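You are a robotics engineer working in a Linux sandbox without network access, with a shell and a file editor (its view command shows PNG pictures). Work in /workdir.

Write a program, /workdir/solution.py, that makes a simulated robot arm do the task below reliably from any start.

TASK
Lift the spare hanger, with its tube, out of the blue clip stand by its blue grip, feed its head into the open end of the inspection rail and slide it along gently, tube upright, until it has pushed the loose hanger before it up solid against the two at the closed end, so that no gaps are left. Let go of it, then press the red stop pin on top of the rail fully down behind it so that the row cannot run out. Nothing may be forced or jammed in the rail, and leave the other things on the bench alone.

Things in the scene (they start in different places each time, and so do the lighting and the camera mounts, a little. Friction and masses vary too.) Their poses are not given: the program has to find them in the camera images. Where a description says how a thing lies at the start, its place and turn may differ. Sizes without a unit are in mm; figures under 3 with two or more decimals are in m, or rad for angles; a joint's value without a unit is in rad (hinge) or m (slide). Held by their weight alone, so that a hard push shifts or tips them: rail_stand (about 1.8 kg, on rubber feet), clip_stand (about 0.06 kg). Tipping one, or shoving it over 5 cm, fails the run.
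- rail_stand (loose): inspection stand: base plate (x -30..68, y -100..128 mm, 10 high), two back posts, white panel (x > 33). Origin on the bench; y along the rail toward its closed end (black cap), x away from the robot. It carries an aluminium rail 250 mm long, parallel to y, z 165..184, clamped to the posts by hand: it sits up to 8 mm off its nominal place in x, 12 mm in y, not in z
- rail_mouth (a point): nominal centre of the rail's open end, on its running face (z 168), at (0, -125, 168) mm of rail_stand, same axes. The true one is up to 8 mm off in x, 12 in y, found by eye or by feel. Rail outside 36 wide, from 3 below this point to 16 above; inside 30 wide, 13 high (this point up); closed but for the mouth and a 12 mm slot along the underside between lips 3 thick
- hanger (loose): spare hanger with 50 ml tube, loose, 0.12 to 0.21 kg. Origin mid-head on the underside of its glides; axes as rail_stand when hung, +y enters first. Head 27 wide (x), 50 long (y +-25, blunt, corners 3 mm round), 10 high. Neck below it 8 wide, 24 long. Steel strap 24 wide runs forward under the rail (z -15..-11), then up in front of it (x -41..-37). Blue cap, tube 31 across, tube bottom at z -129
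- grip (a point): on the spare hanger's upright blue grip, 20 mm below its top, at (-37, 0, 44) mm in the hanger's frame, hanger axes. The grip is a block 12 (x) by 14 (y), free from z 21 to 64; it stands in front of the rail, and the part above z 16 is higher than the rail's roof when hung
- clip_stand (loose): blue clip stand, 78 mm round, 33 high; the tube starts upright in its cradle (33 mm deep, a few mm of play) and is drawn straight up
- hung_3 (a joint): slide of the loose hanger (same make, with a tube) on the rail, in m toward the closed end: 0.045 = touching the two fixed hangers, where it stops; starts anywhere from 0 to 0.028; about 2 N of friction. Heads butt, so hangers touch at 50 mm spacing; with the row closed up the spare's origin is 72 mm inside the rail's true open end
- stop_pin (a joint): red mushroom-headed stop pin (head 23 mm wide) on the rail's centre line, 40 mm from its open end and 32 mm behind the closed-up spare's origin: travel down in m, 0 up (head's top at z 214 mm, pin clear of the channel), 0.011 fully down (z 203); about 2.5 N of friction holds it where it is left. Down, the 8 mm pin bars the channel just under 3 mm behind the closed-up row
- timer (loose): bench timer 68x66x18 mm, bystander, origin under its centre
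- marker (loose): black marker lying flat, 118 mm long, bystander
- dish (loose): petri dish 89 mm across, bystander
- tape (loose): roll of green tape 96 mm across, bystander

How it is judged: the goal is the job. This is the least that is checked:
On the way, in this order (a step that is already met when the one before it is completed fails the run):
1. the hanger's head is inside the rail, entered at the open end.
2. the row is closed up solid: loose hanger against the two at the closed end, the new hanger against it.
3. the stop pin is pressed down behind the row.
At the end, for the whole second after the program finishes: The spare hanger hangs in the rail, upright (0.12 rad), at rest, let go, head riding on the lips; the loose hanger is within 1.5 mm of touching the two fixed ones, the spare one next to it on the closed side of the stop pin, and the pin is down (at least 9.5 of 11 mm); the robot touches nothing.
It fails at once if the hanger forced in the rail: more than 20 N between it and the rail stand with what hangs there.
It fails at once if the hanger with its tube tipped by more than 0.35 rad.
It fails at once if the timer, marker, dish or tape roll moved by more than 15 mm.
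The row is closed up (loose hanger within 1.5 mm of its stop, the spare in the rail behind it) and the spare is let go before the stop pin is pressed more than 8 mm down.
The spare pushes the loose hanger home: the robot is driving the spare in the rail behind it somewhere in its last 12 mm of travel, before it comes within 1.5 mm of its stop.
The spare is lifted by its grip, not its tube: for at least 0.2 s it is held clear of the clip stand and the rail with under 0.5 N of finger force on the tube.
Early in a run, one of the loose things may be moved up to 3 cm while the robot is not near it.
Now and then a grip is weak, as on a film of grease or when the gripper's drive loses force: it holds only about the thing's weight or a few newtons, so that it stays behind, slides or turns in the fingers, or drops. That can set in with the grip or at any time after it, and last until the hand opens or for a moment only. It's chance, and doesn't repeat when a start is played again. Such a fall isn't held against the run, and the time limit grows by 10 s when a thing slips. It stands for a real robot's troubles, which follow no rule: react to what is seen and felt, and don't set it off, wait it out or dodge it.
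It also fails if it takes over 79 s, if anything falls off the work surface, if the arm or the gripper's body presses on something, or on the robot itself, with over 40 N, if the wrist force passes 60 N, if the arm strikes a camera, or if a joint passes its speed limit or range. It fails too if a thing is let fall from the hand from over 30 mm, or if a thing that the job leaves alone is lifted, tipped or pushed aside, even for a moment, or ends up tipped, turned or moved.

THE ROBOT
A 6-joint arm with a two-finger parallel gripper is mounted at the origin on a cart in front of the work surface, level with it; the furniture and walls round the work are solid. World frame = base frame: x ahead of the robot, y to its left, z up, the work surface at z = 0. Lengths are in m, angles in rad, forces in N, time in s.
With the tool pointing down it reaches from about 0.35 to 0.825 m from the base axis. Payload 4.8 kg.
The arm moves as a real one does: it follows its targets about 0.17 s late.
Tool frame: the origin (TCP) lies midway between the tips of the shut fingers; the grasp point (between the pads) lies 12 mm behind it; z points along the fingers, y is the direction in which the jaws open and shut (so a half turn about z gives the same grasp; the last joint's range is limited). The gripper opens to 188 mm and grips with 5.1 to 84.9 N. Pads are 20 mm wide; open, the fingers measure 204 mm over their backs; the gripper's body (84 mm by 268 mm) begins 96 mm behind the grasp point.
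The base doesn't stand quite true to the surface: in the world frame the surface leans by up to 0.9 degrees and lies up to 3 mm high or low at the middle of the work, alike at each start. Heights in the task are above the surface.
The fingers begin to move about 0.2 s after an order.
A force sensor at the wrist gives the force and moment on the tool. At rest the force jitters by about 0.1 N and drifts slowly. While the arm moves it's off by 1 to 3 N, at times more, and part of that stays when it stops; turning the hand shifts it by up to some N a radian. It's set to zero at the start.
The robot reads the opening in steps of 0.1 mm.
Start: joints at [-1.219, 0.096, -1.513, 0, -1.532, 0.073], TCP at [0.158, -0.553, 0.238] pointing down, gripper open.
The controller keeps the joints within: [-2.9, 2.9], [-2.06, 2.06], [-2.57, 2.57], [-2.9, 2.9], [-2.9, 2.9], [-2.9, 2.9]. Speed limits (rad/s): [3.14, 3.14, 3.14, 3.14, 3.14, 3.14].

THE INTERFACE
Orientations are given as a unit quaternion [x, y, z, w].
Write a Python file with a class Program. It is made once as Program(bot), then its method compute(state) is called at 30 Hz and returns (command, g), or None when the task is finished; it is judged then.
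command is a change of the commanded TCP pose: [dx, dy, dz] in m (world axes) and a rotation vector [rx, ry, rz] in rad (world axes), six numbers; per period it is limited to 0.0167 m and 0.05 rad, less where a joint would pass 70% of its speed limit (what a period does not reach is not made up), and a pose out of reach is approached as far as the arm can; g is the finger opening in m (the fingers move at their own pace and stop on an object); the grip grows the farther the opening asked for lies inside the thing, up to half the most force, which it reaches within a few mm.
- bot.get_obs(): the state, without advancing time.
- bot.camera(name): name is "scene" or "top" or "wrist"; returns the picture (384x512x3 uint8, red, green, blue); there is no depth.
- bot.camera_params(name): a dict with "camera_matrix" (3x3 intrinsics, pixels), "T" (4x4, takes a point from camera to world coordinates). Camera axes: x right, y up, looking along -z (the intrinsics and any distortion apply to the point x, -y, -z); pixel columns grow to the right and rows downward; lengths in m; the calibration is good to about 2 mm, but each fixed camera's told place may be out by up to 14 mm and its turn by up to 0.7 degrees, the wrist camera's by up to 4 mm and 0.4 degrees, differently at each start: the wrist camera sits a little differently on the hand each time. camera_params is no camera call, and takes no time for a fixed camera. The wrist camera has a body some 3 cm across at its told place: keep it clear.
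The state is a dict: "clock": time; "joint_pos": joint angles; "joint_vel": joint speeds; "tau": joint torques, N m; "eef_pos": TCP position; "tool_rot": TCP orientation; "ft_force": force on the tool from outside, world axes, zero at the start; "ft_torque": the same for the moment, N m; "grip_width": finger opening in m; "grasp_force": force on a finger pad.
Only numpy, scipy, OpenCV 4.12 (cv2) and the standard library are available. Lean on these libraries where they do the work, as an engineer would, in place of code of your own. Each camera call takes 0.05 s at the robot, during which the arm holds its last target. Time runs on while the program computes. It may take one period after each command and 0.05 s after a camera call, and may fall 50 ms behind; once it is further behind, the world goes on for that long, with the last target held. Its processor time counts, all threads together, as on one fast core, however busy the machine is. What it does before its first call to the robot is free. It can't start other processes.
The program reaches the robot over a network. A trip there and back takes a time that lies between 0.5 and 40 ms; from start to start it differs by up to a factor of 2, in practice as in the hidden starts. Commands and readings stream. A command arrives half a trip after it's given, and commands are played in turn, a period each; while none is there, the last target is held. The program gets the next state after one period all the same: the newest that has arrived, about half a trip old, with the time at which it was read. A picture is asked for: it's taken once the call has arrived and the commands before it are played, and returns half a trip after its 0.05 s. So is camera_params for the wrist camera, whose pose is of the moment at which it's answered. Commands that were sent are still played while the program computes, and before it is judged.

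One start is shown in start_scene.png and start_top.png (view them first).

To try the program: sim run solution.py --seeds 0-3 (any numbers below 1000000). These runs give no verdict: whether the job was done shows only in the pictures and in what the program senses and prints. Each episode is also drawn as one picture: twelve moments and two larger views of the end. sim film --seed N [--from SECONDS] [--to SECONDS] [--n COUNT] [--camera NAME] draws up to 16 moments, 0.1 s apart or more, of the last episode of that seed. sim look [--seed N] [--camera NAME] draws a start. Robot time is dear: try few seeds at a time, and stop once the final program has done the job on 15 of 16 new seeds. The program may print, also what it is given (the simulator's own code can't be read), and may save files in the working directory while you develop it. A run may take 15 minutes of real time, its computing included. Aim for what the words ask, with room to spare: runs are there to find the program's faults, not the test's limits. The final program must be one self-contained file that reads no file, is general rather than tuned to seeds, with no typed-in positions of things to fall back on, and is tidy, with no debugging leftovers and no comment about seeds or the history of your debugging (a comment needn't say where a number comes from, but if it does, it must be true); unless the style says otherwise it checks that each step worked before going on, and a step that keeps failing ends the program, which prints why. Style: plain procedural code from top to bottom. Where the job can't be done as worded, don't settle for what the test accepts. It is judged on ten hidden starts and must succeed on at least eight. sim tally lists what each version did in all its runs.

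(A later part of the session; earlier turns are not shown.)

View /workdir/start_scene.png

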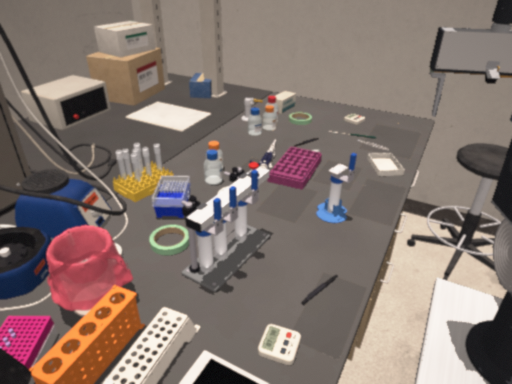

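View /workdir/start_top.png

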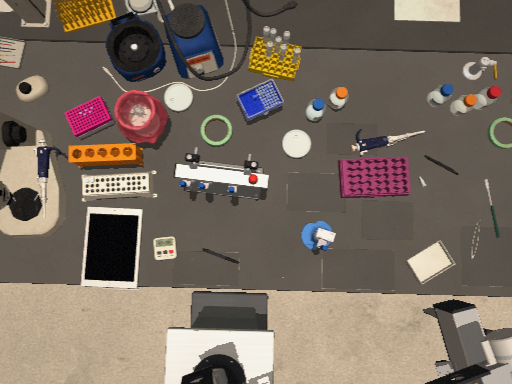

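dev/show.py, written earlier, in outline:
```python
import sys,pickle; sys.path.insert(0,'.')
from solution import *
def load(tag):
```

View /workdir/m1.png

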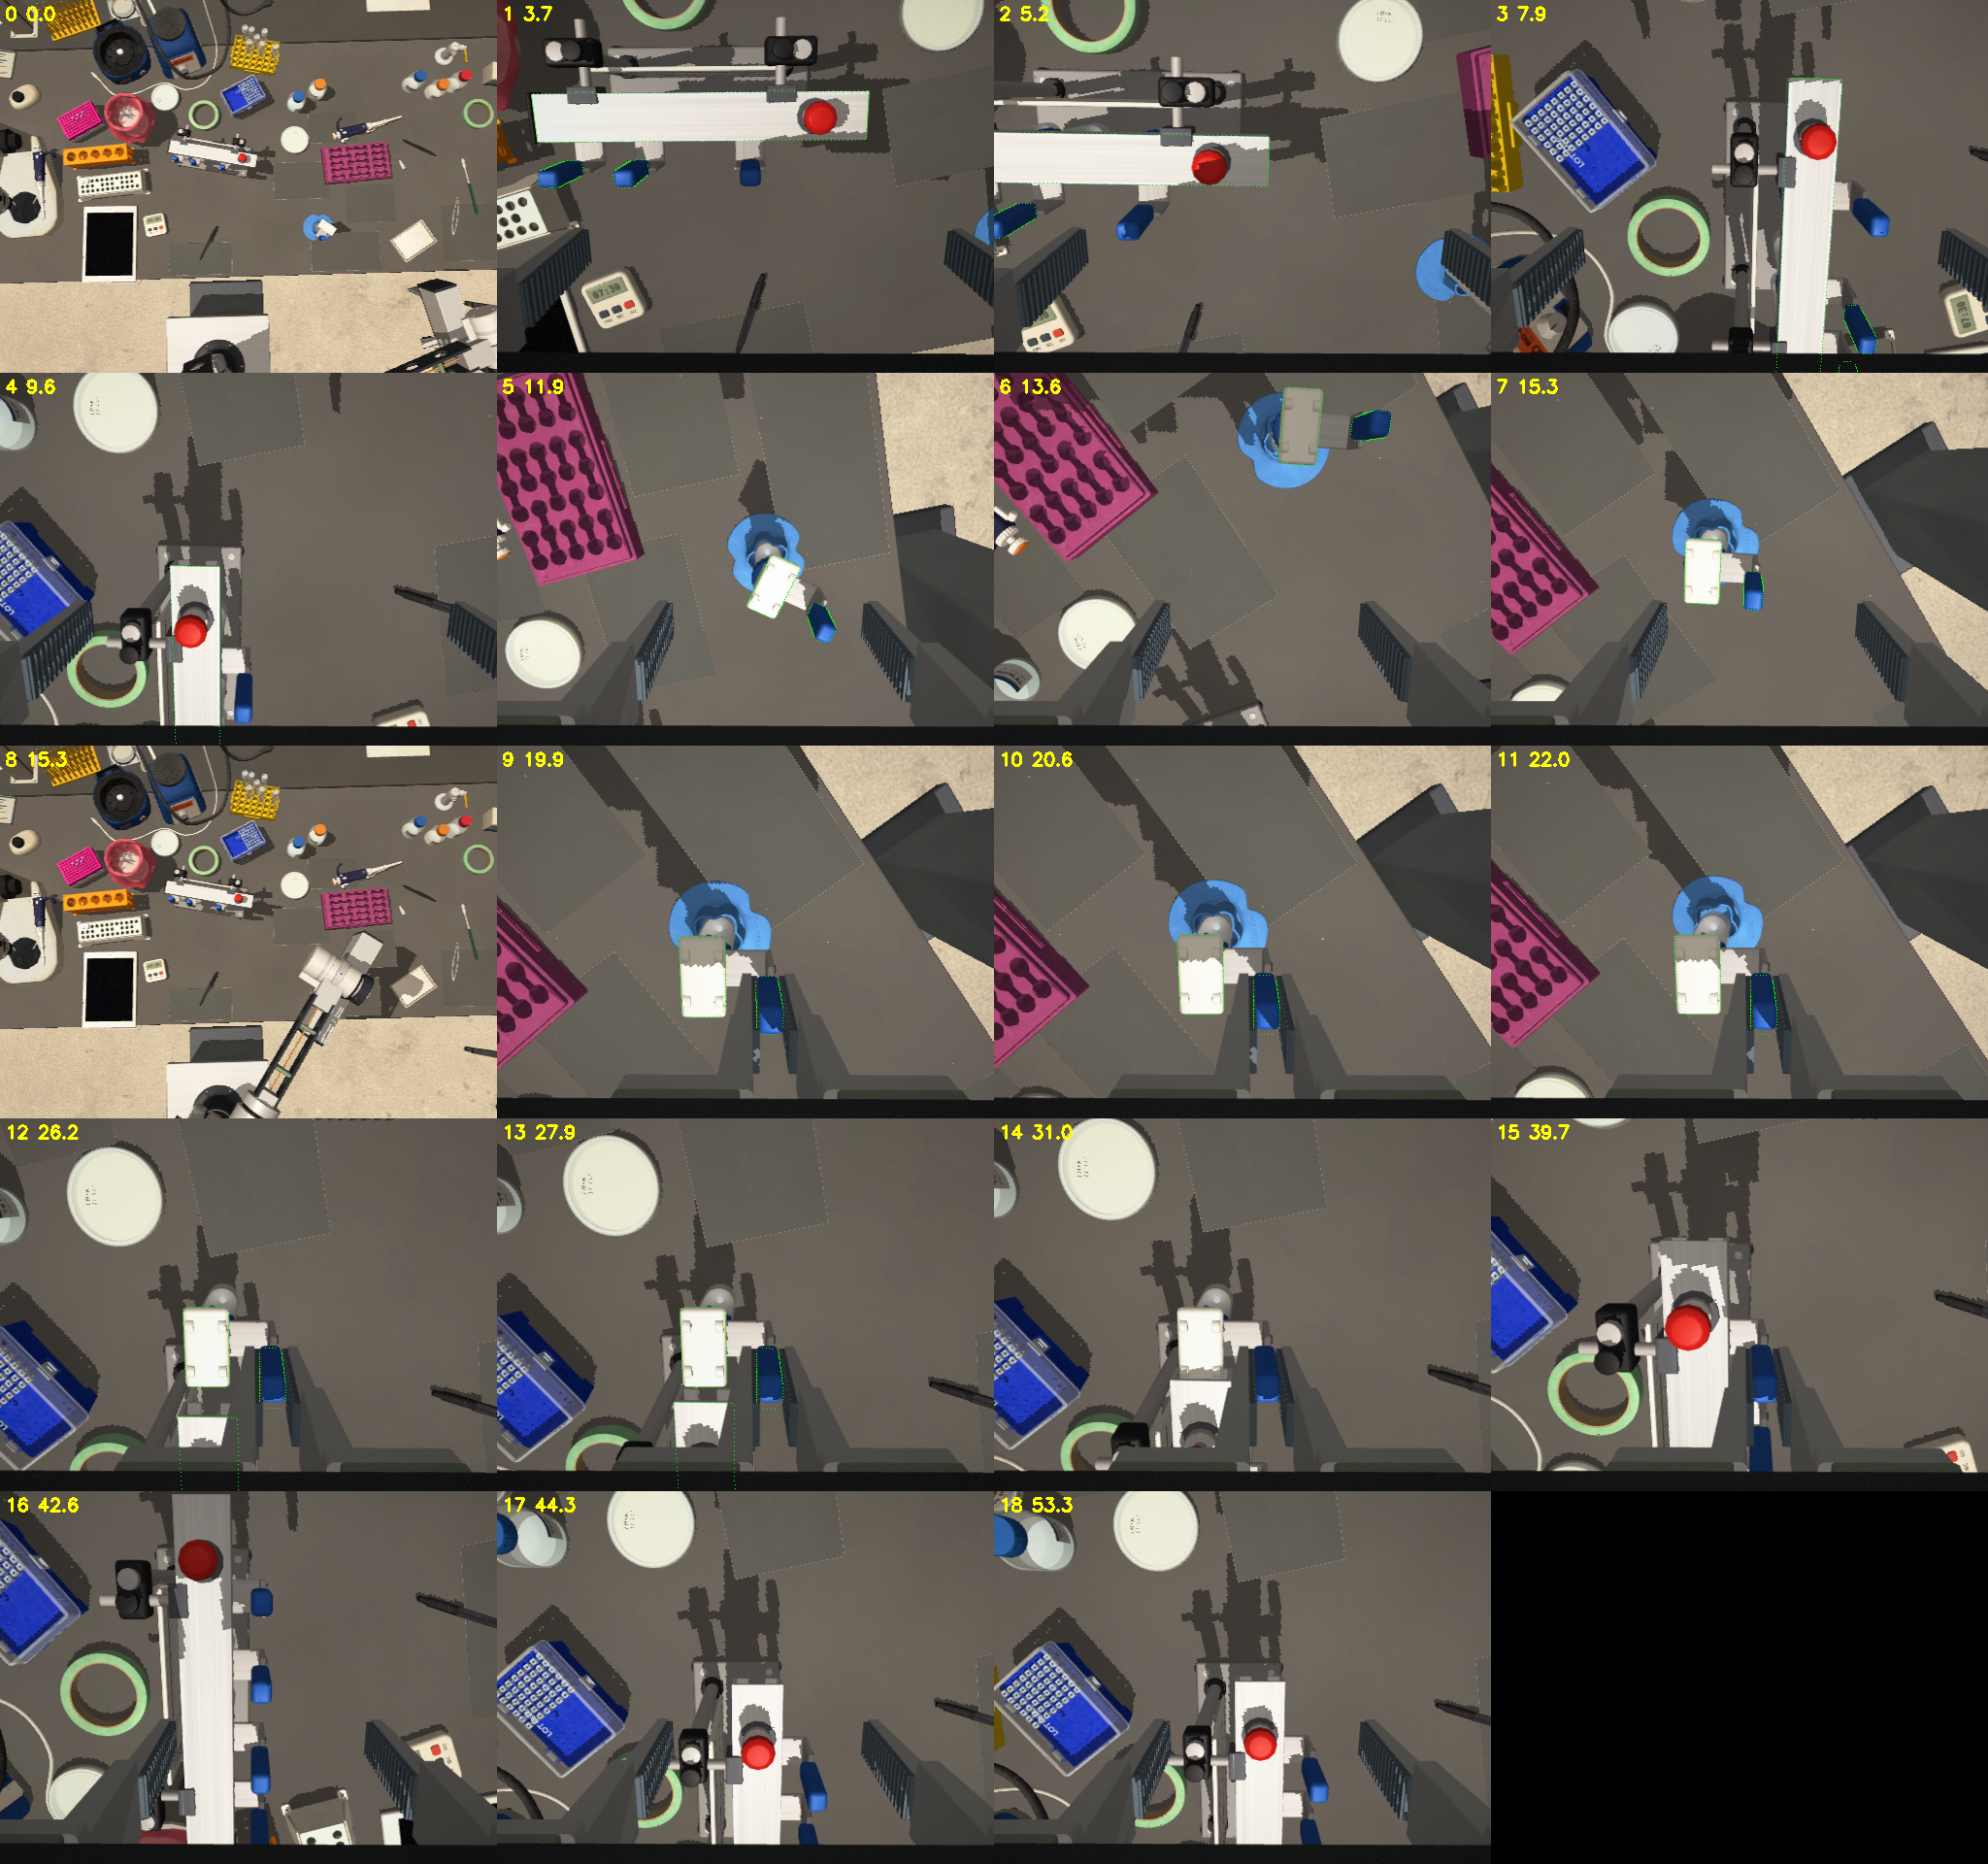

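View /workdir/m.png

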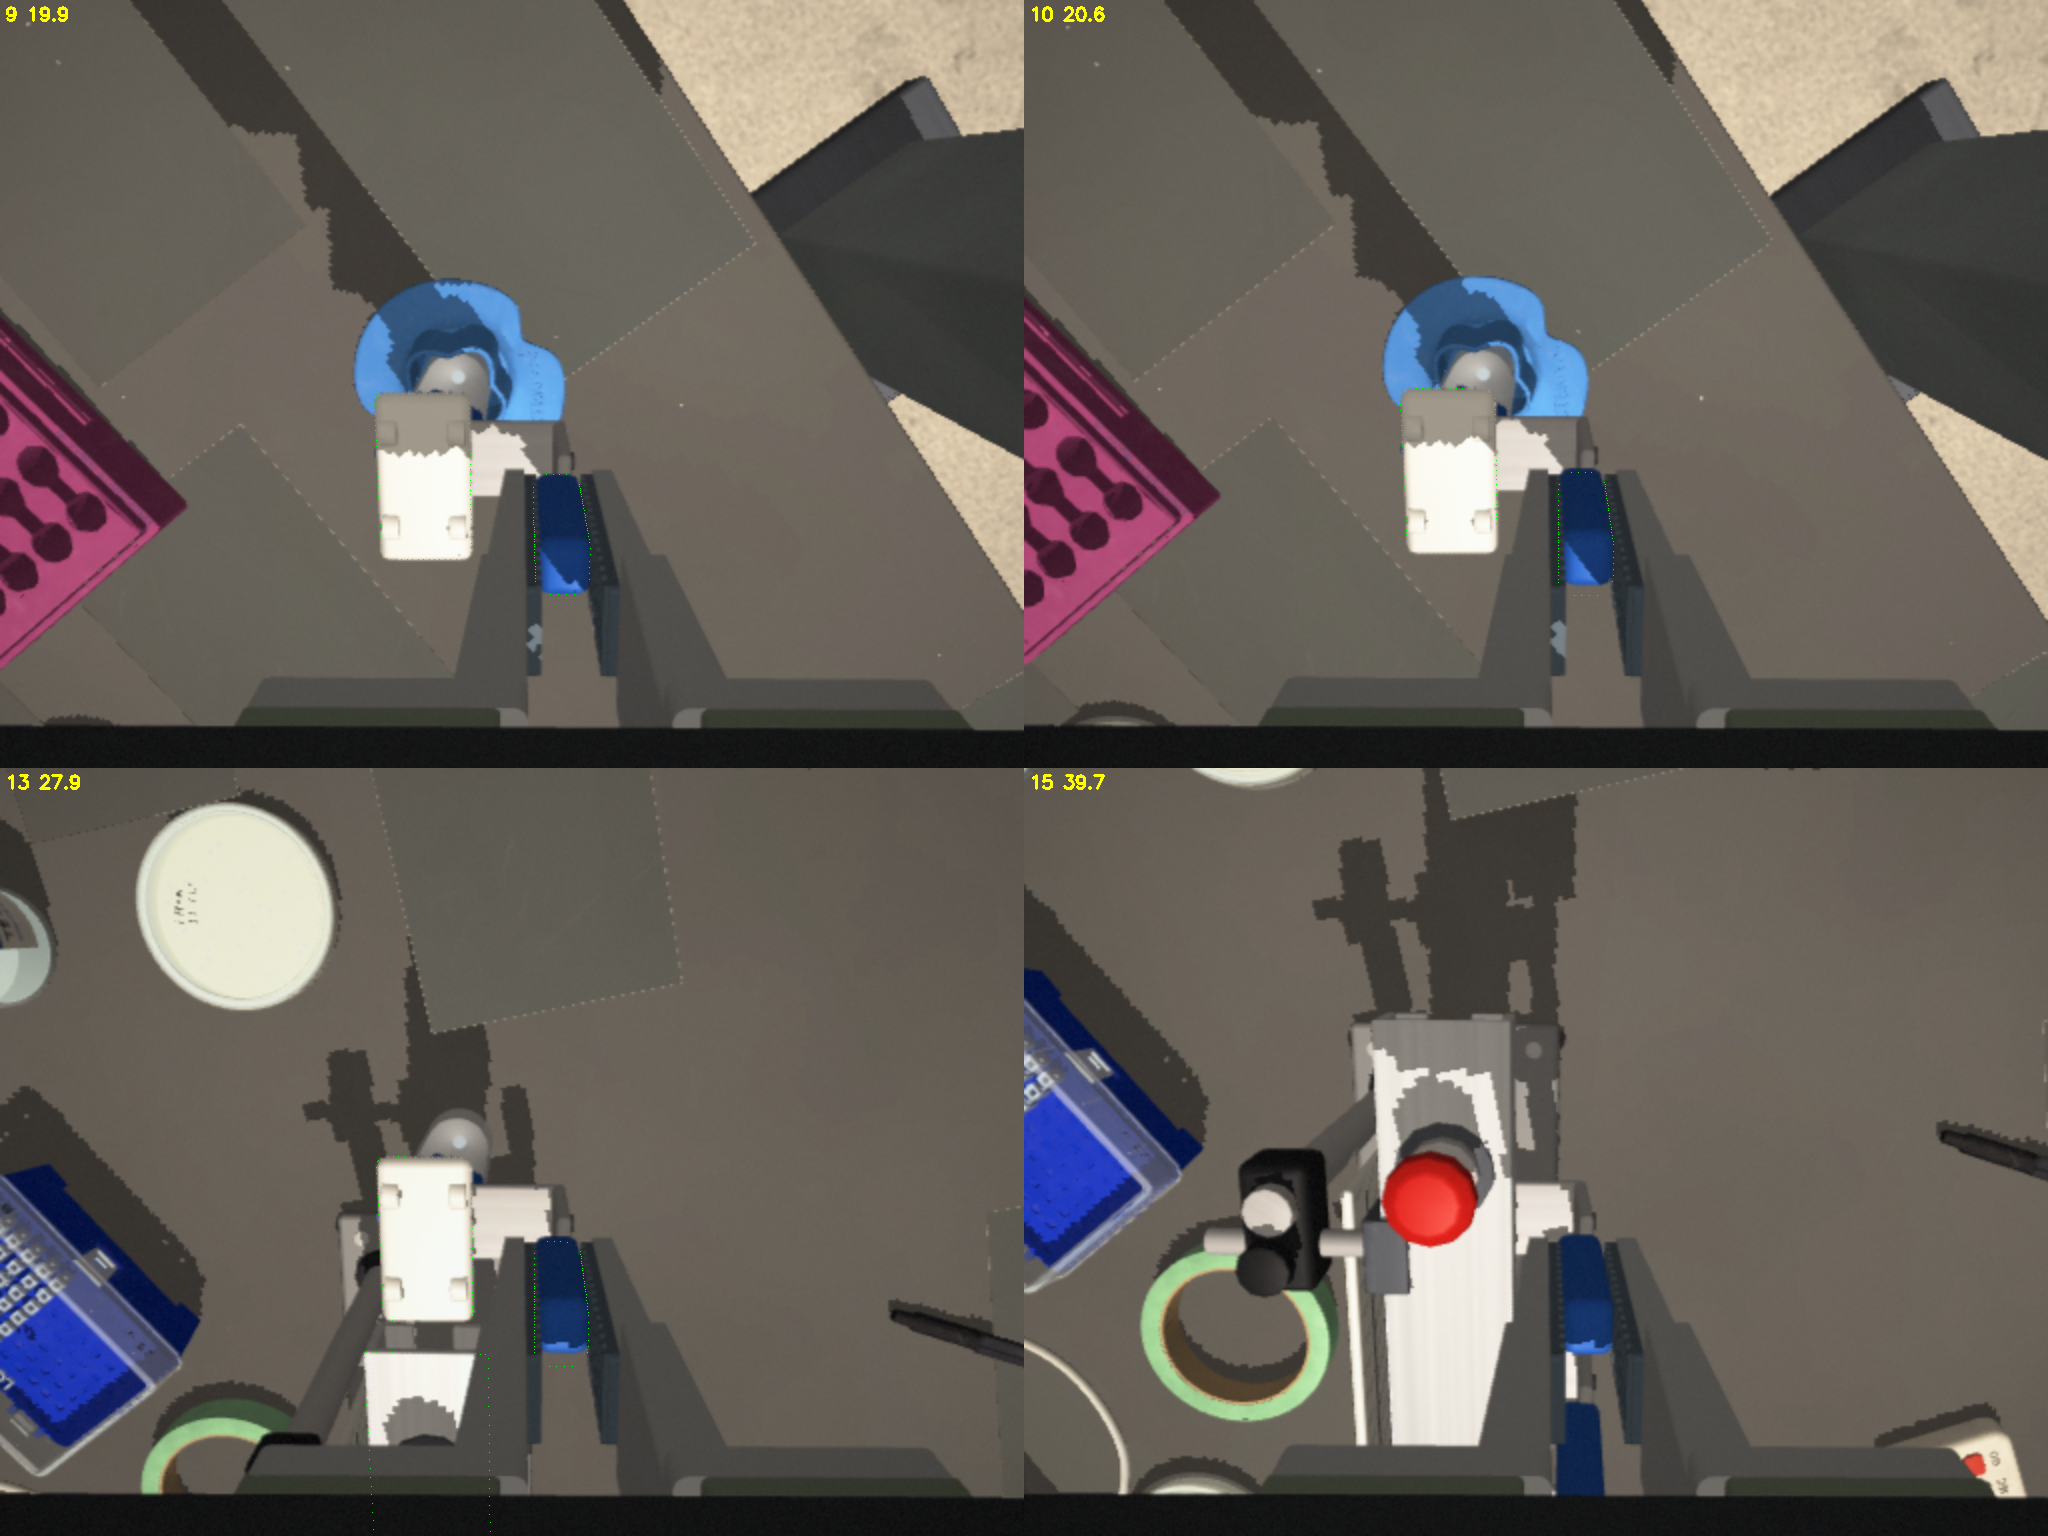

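```bash
cd /workdir; cat > dev/dims.py <<'E'
import sys; sys.path.insert(0,'dev')
from show import *
def run(tag,extra=False,focal=True):
  D=load(tag); V=D['V']
  fr=[f for f in D['fits'] if f[0]=='survey_rail'][-1]; fh=[f for f in D['fits'] if f[0]=='survey_hanger'][0]
  obs=[(V[i],0) for i in fr[1]]+[(V[i],1) for i in fh[1]]
  if extra:
    S,L=pickle.load(open('dev/p1.pkl','rb')); W=[View(im,c['camera_matrix'],c['T'],None) for n,im,c,st in S]
    obs+=[(v,1) for v in W[1:6]]+[(v,0) for v in W[6:10]]
  names='roofw gx0 gx1 gy gz0 gz1 gr hx hy hz0 hz1 f'.split()
  d0=np.array([18,-43,-31,7,21,64,2.5,13.1,24.8,4,9,0.])
  def parts(d):
    g=lambda y: box((d[1],y-d[3],d[4]),(d[2],y+d[3],d[5]),d[6],BLUE)
    return [[box((-d[0],0,16),(d[0],250,16),0,PALE),g(172),g(222)],[box((-d[7],-d[8],d[9]),(d[7],d[8],d[10]),1.5,PALE),g(0)]]
  def un(x): return [fr[3][0]@pose(x[:3]*MM,x[3:6]*MM),fh[3][0]@pose(x[6:9]*MM,x[9:12]*MM)],D['M']@pose(x[12:15]*MM,x[15:18]*MM),d0+x[18:]
  def Kf(v,d): K=v.K.copy(); K[[0,1],[0,1]]*=1+d[-1]/100*focal; return K
  x=np.zeros(30)
  for it in range(4):
    T,M,d=un(x); E=[]
    for v,k in obs:
      tc=inv(v.camera@M)@T[k]
      for j,p in enumerate(parts(d)[k]):
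        (P,a,u),_=match_edges(v._replace(K=Kf(v,d)),tc,[p],2.5)
        lo,hi=p.low+p.radius,p.high-p.radius; C=np.clip(P,lo,hi)
        E.append((v,k,j,(C-lo)/np.maximum(hi-lo,1e-9),(P-C)/max(p.radius,1e-9)*(p.radius>0),a,u))
    def res(x):
      T,M,d=un(x); ps=parts(d); r=[]
      for v,k,j,t,n,a,u in E:
        p=ps[k][j]; P=p.low+p.radius+t*(p.high-p.low-2*p.radius)+n*p.radius
        r.append(np.sum((project(apply(inv(v.camera@M)@T[k],P),Kf(v,d))-u)*a,1))
      return np.r_[np.concatenate(r),x*0.03]
    o=least_squares(res,x,loss='cauchy',f_scale=.5); x=o.x
  print(tag,dict(zip(names,un(x)[2].round(2).tolist())));print('  ',x[:6],x[6:12],x[12:18],np.median(abs(o.fun)))
if __name__=='__main__':
  if len(sys.argv)==1:
    for e in (0,1):
      for f in (0,1): run(34739,e,f)
  for t in sys.argv[1:]: run(t,0,0); run(t,0,1)
E
python3 dev/dims.py; python3 -c "
import sys; sys.path.insert(0,'dev')
from show import *
D=load(34739)
cv2.imwrite('m.png',np.hstack([cv2.resize(D['V'][i].image[160:310,175:325,::-1],None,fx=6,fy=6,interpolation=cv2.INTER_NEAREST) for i in (9,13)]))"
```

View /workdir/m.png

```text
34739 {'roofw': 17.83, 'gx0': -43.04, 'gx1': -31.32, 'gy': 6.81, 'gz0': 17.91, 'gz1': 63.43, 'gr': 2.83, 'hx': 12.94, 'hy': 24.31, 'hz0': 2.89, 'hz1': 8.64, 'f': 0.0}
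   [-0.09  0.03 -4.05  4.95  2.57 -2.42] [  0.13  -0.09  -2.94   2.31  -1.66 -11.28] [ 1.48  0.4  -4.18  2.27  5.04 -1.39] 0.14051768544787543
34739 {'roofw': 17.82, 'gx0': -43.07, 'gx1': -31.34, 'gy': 6.83, 'gz0': 17.84, 'gz1': 62.95, 'gr': 2.87, 'hx': 12.92, 'hy': 24.26, 'hz0': 2.6, 'hz1': 8.96, 'f': -1.45}
   [-0.05  0.06 -1.5   7.24  0.97 -2.92] [  0.15  -0.06  -0.57   0.01  -3.92 -11.2 ] [ 2.03 -0.12 -5.89  2.04  7.03 -1.34] 0.14192015437465366
34739 {'roofw': 17.84, 'gx0': -43.03, 'gx1': -31.16, 'gy': 6.97, 'gz0': 18.35, 'gz1': 63.84, 'gr': 3.22, 'hx': 13.05, 'hy': 24.59, 'hz0': 3.9, 'hz1': 7.81, 'f': 0.0}
   [ -0.09   0.52 -89.87   2.25   3.49  -2.38] [  0.85   1.05 -89.21   5.48  -0.28  -9.36] [  0.19  21.35 -87.45   1.77   1.7   -1.87] 0.15731428609178671
34739 {'roofw': 17.84, 'gx0': -43.04, 'gx1': -31.16, 'gy': 6.98, 'gz0': 18.37, 'gz1': 63.94, 'gr': 3.24, 'hx': 13.06, 'hy': 24.59, 'hz0': 3.92, 'hz1': 7.76, 'f': 0.43}
   [  -0.1     0.62 -104.05    1.91    3.93   -2.36] [   0.97    1.2  -103.37    5.32    0.03   -9.47] [   0.1    24.7  -100.      1.97    1.53   -1.91] 0.15774433225582496
```

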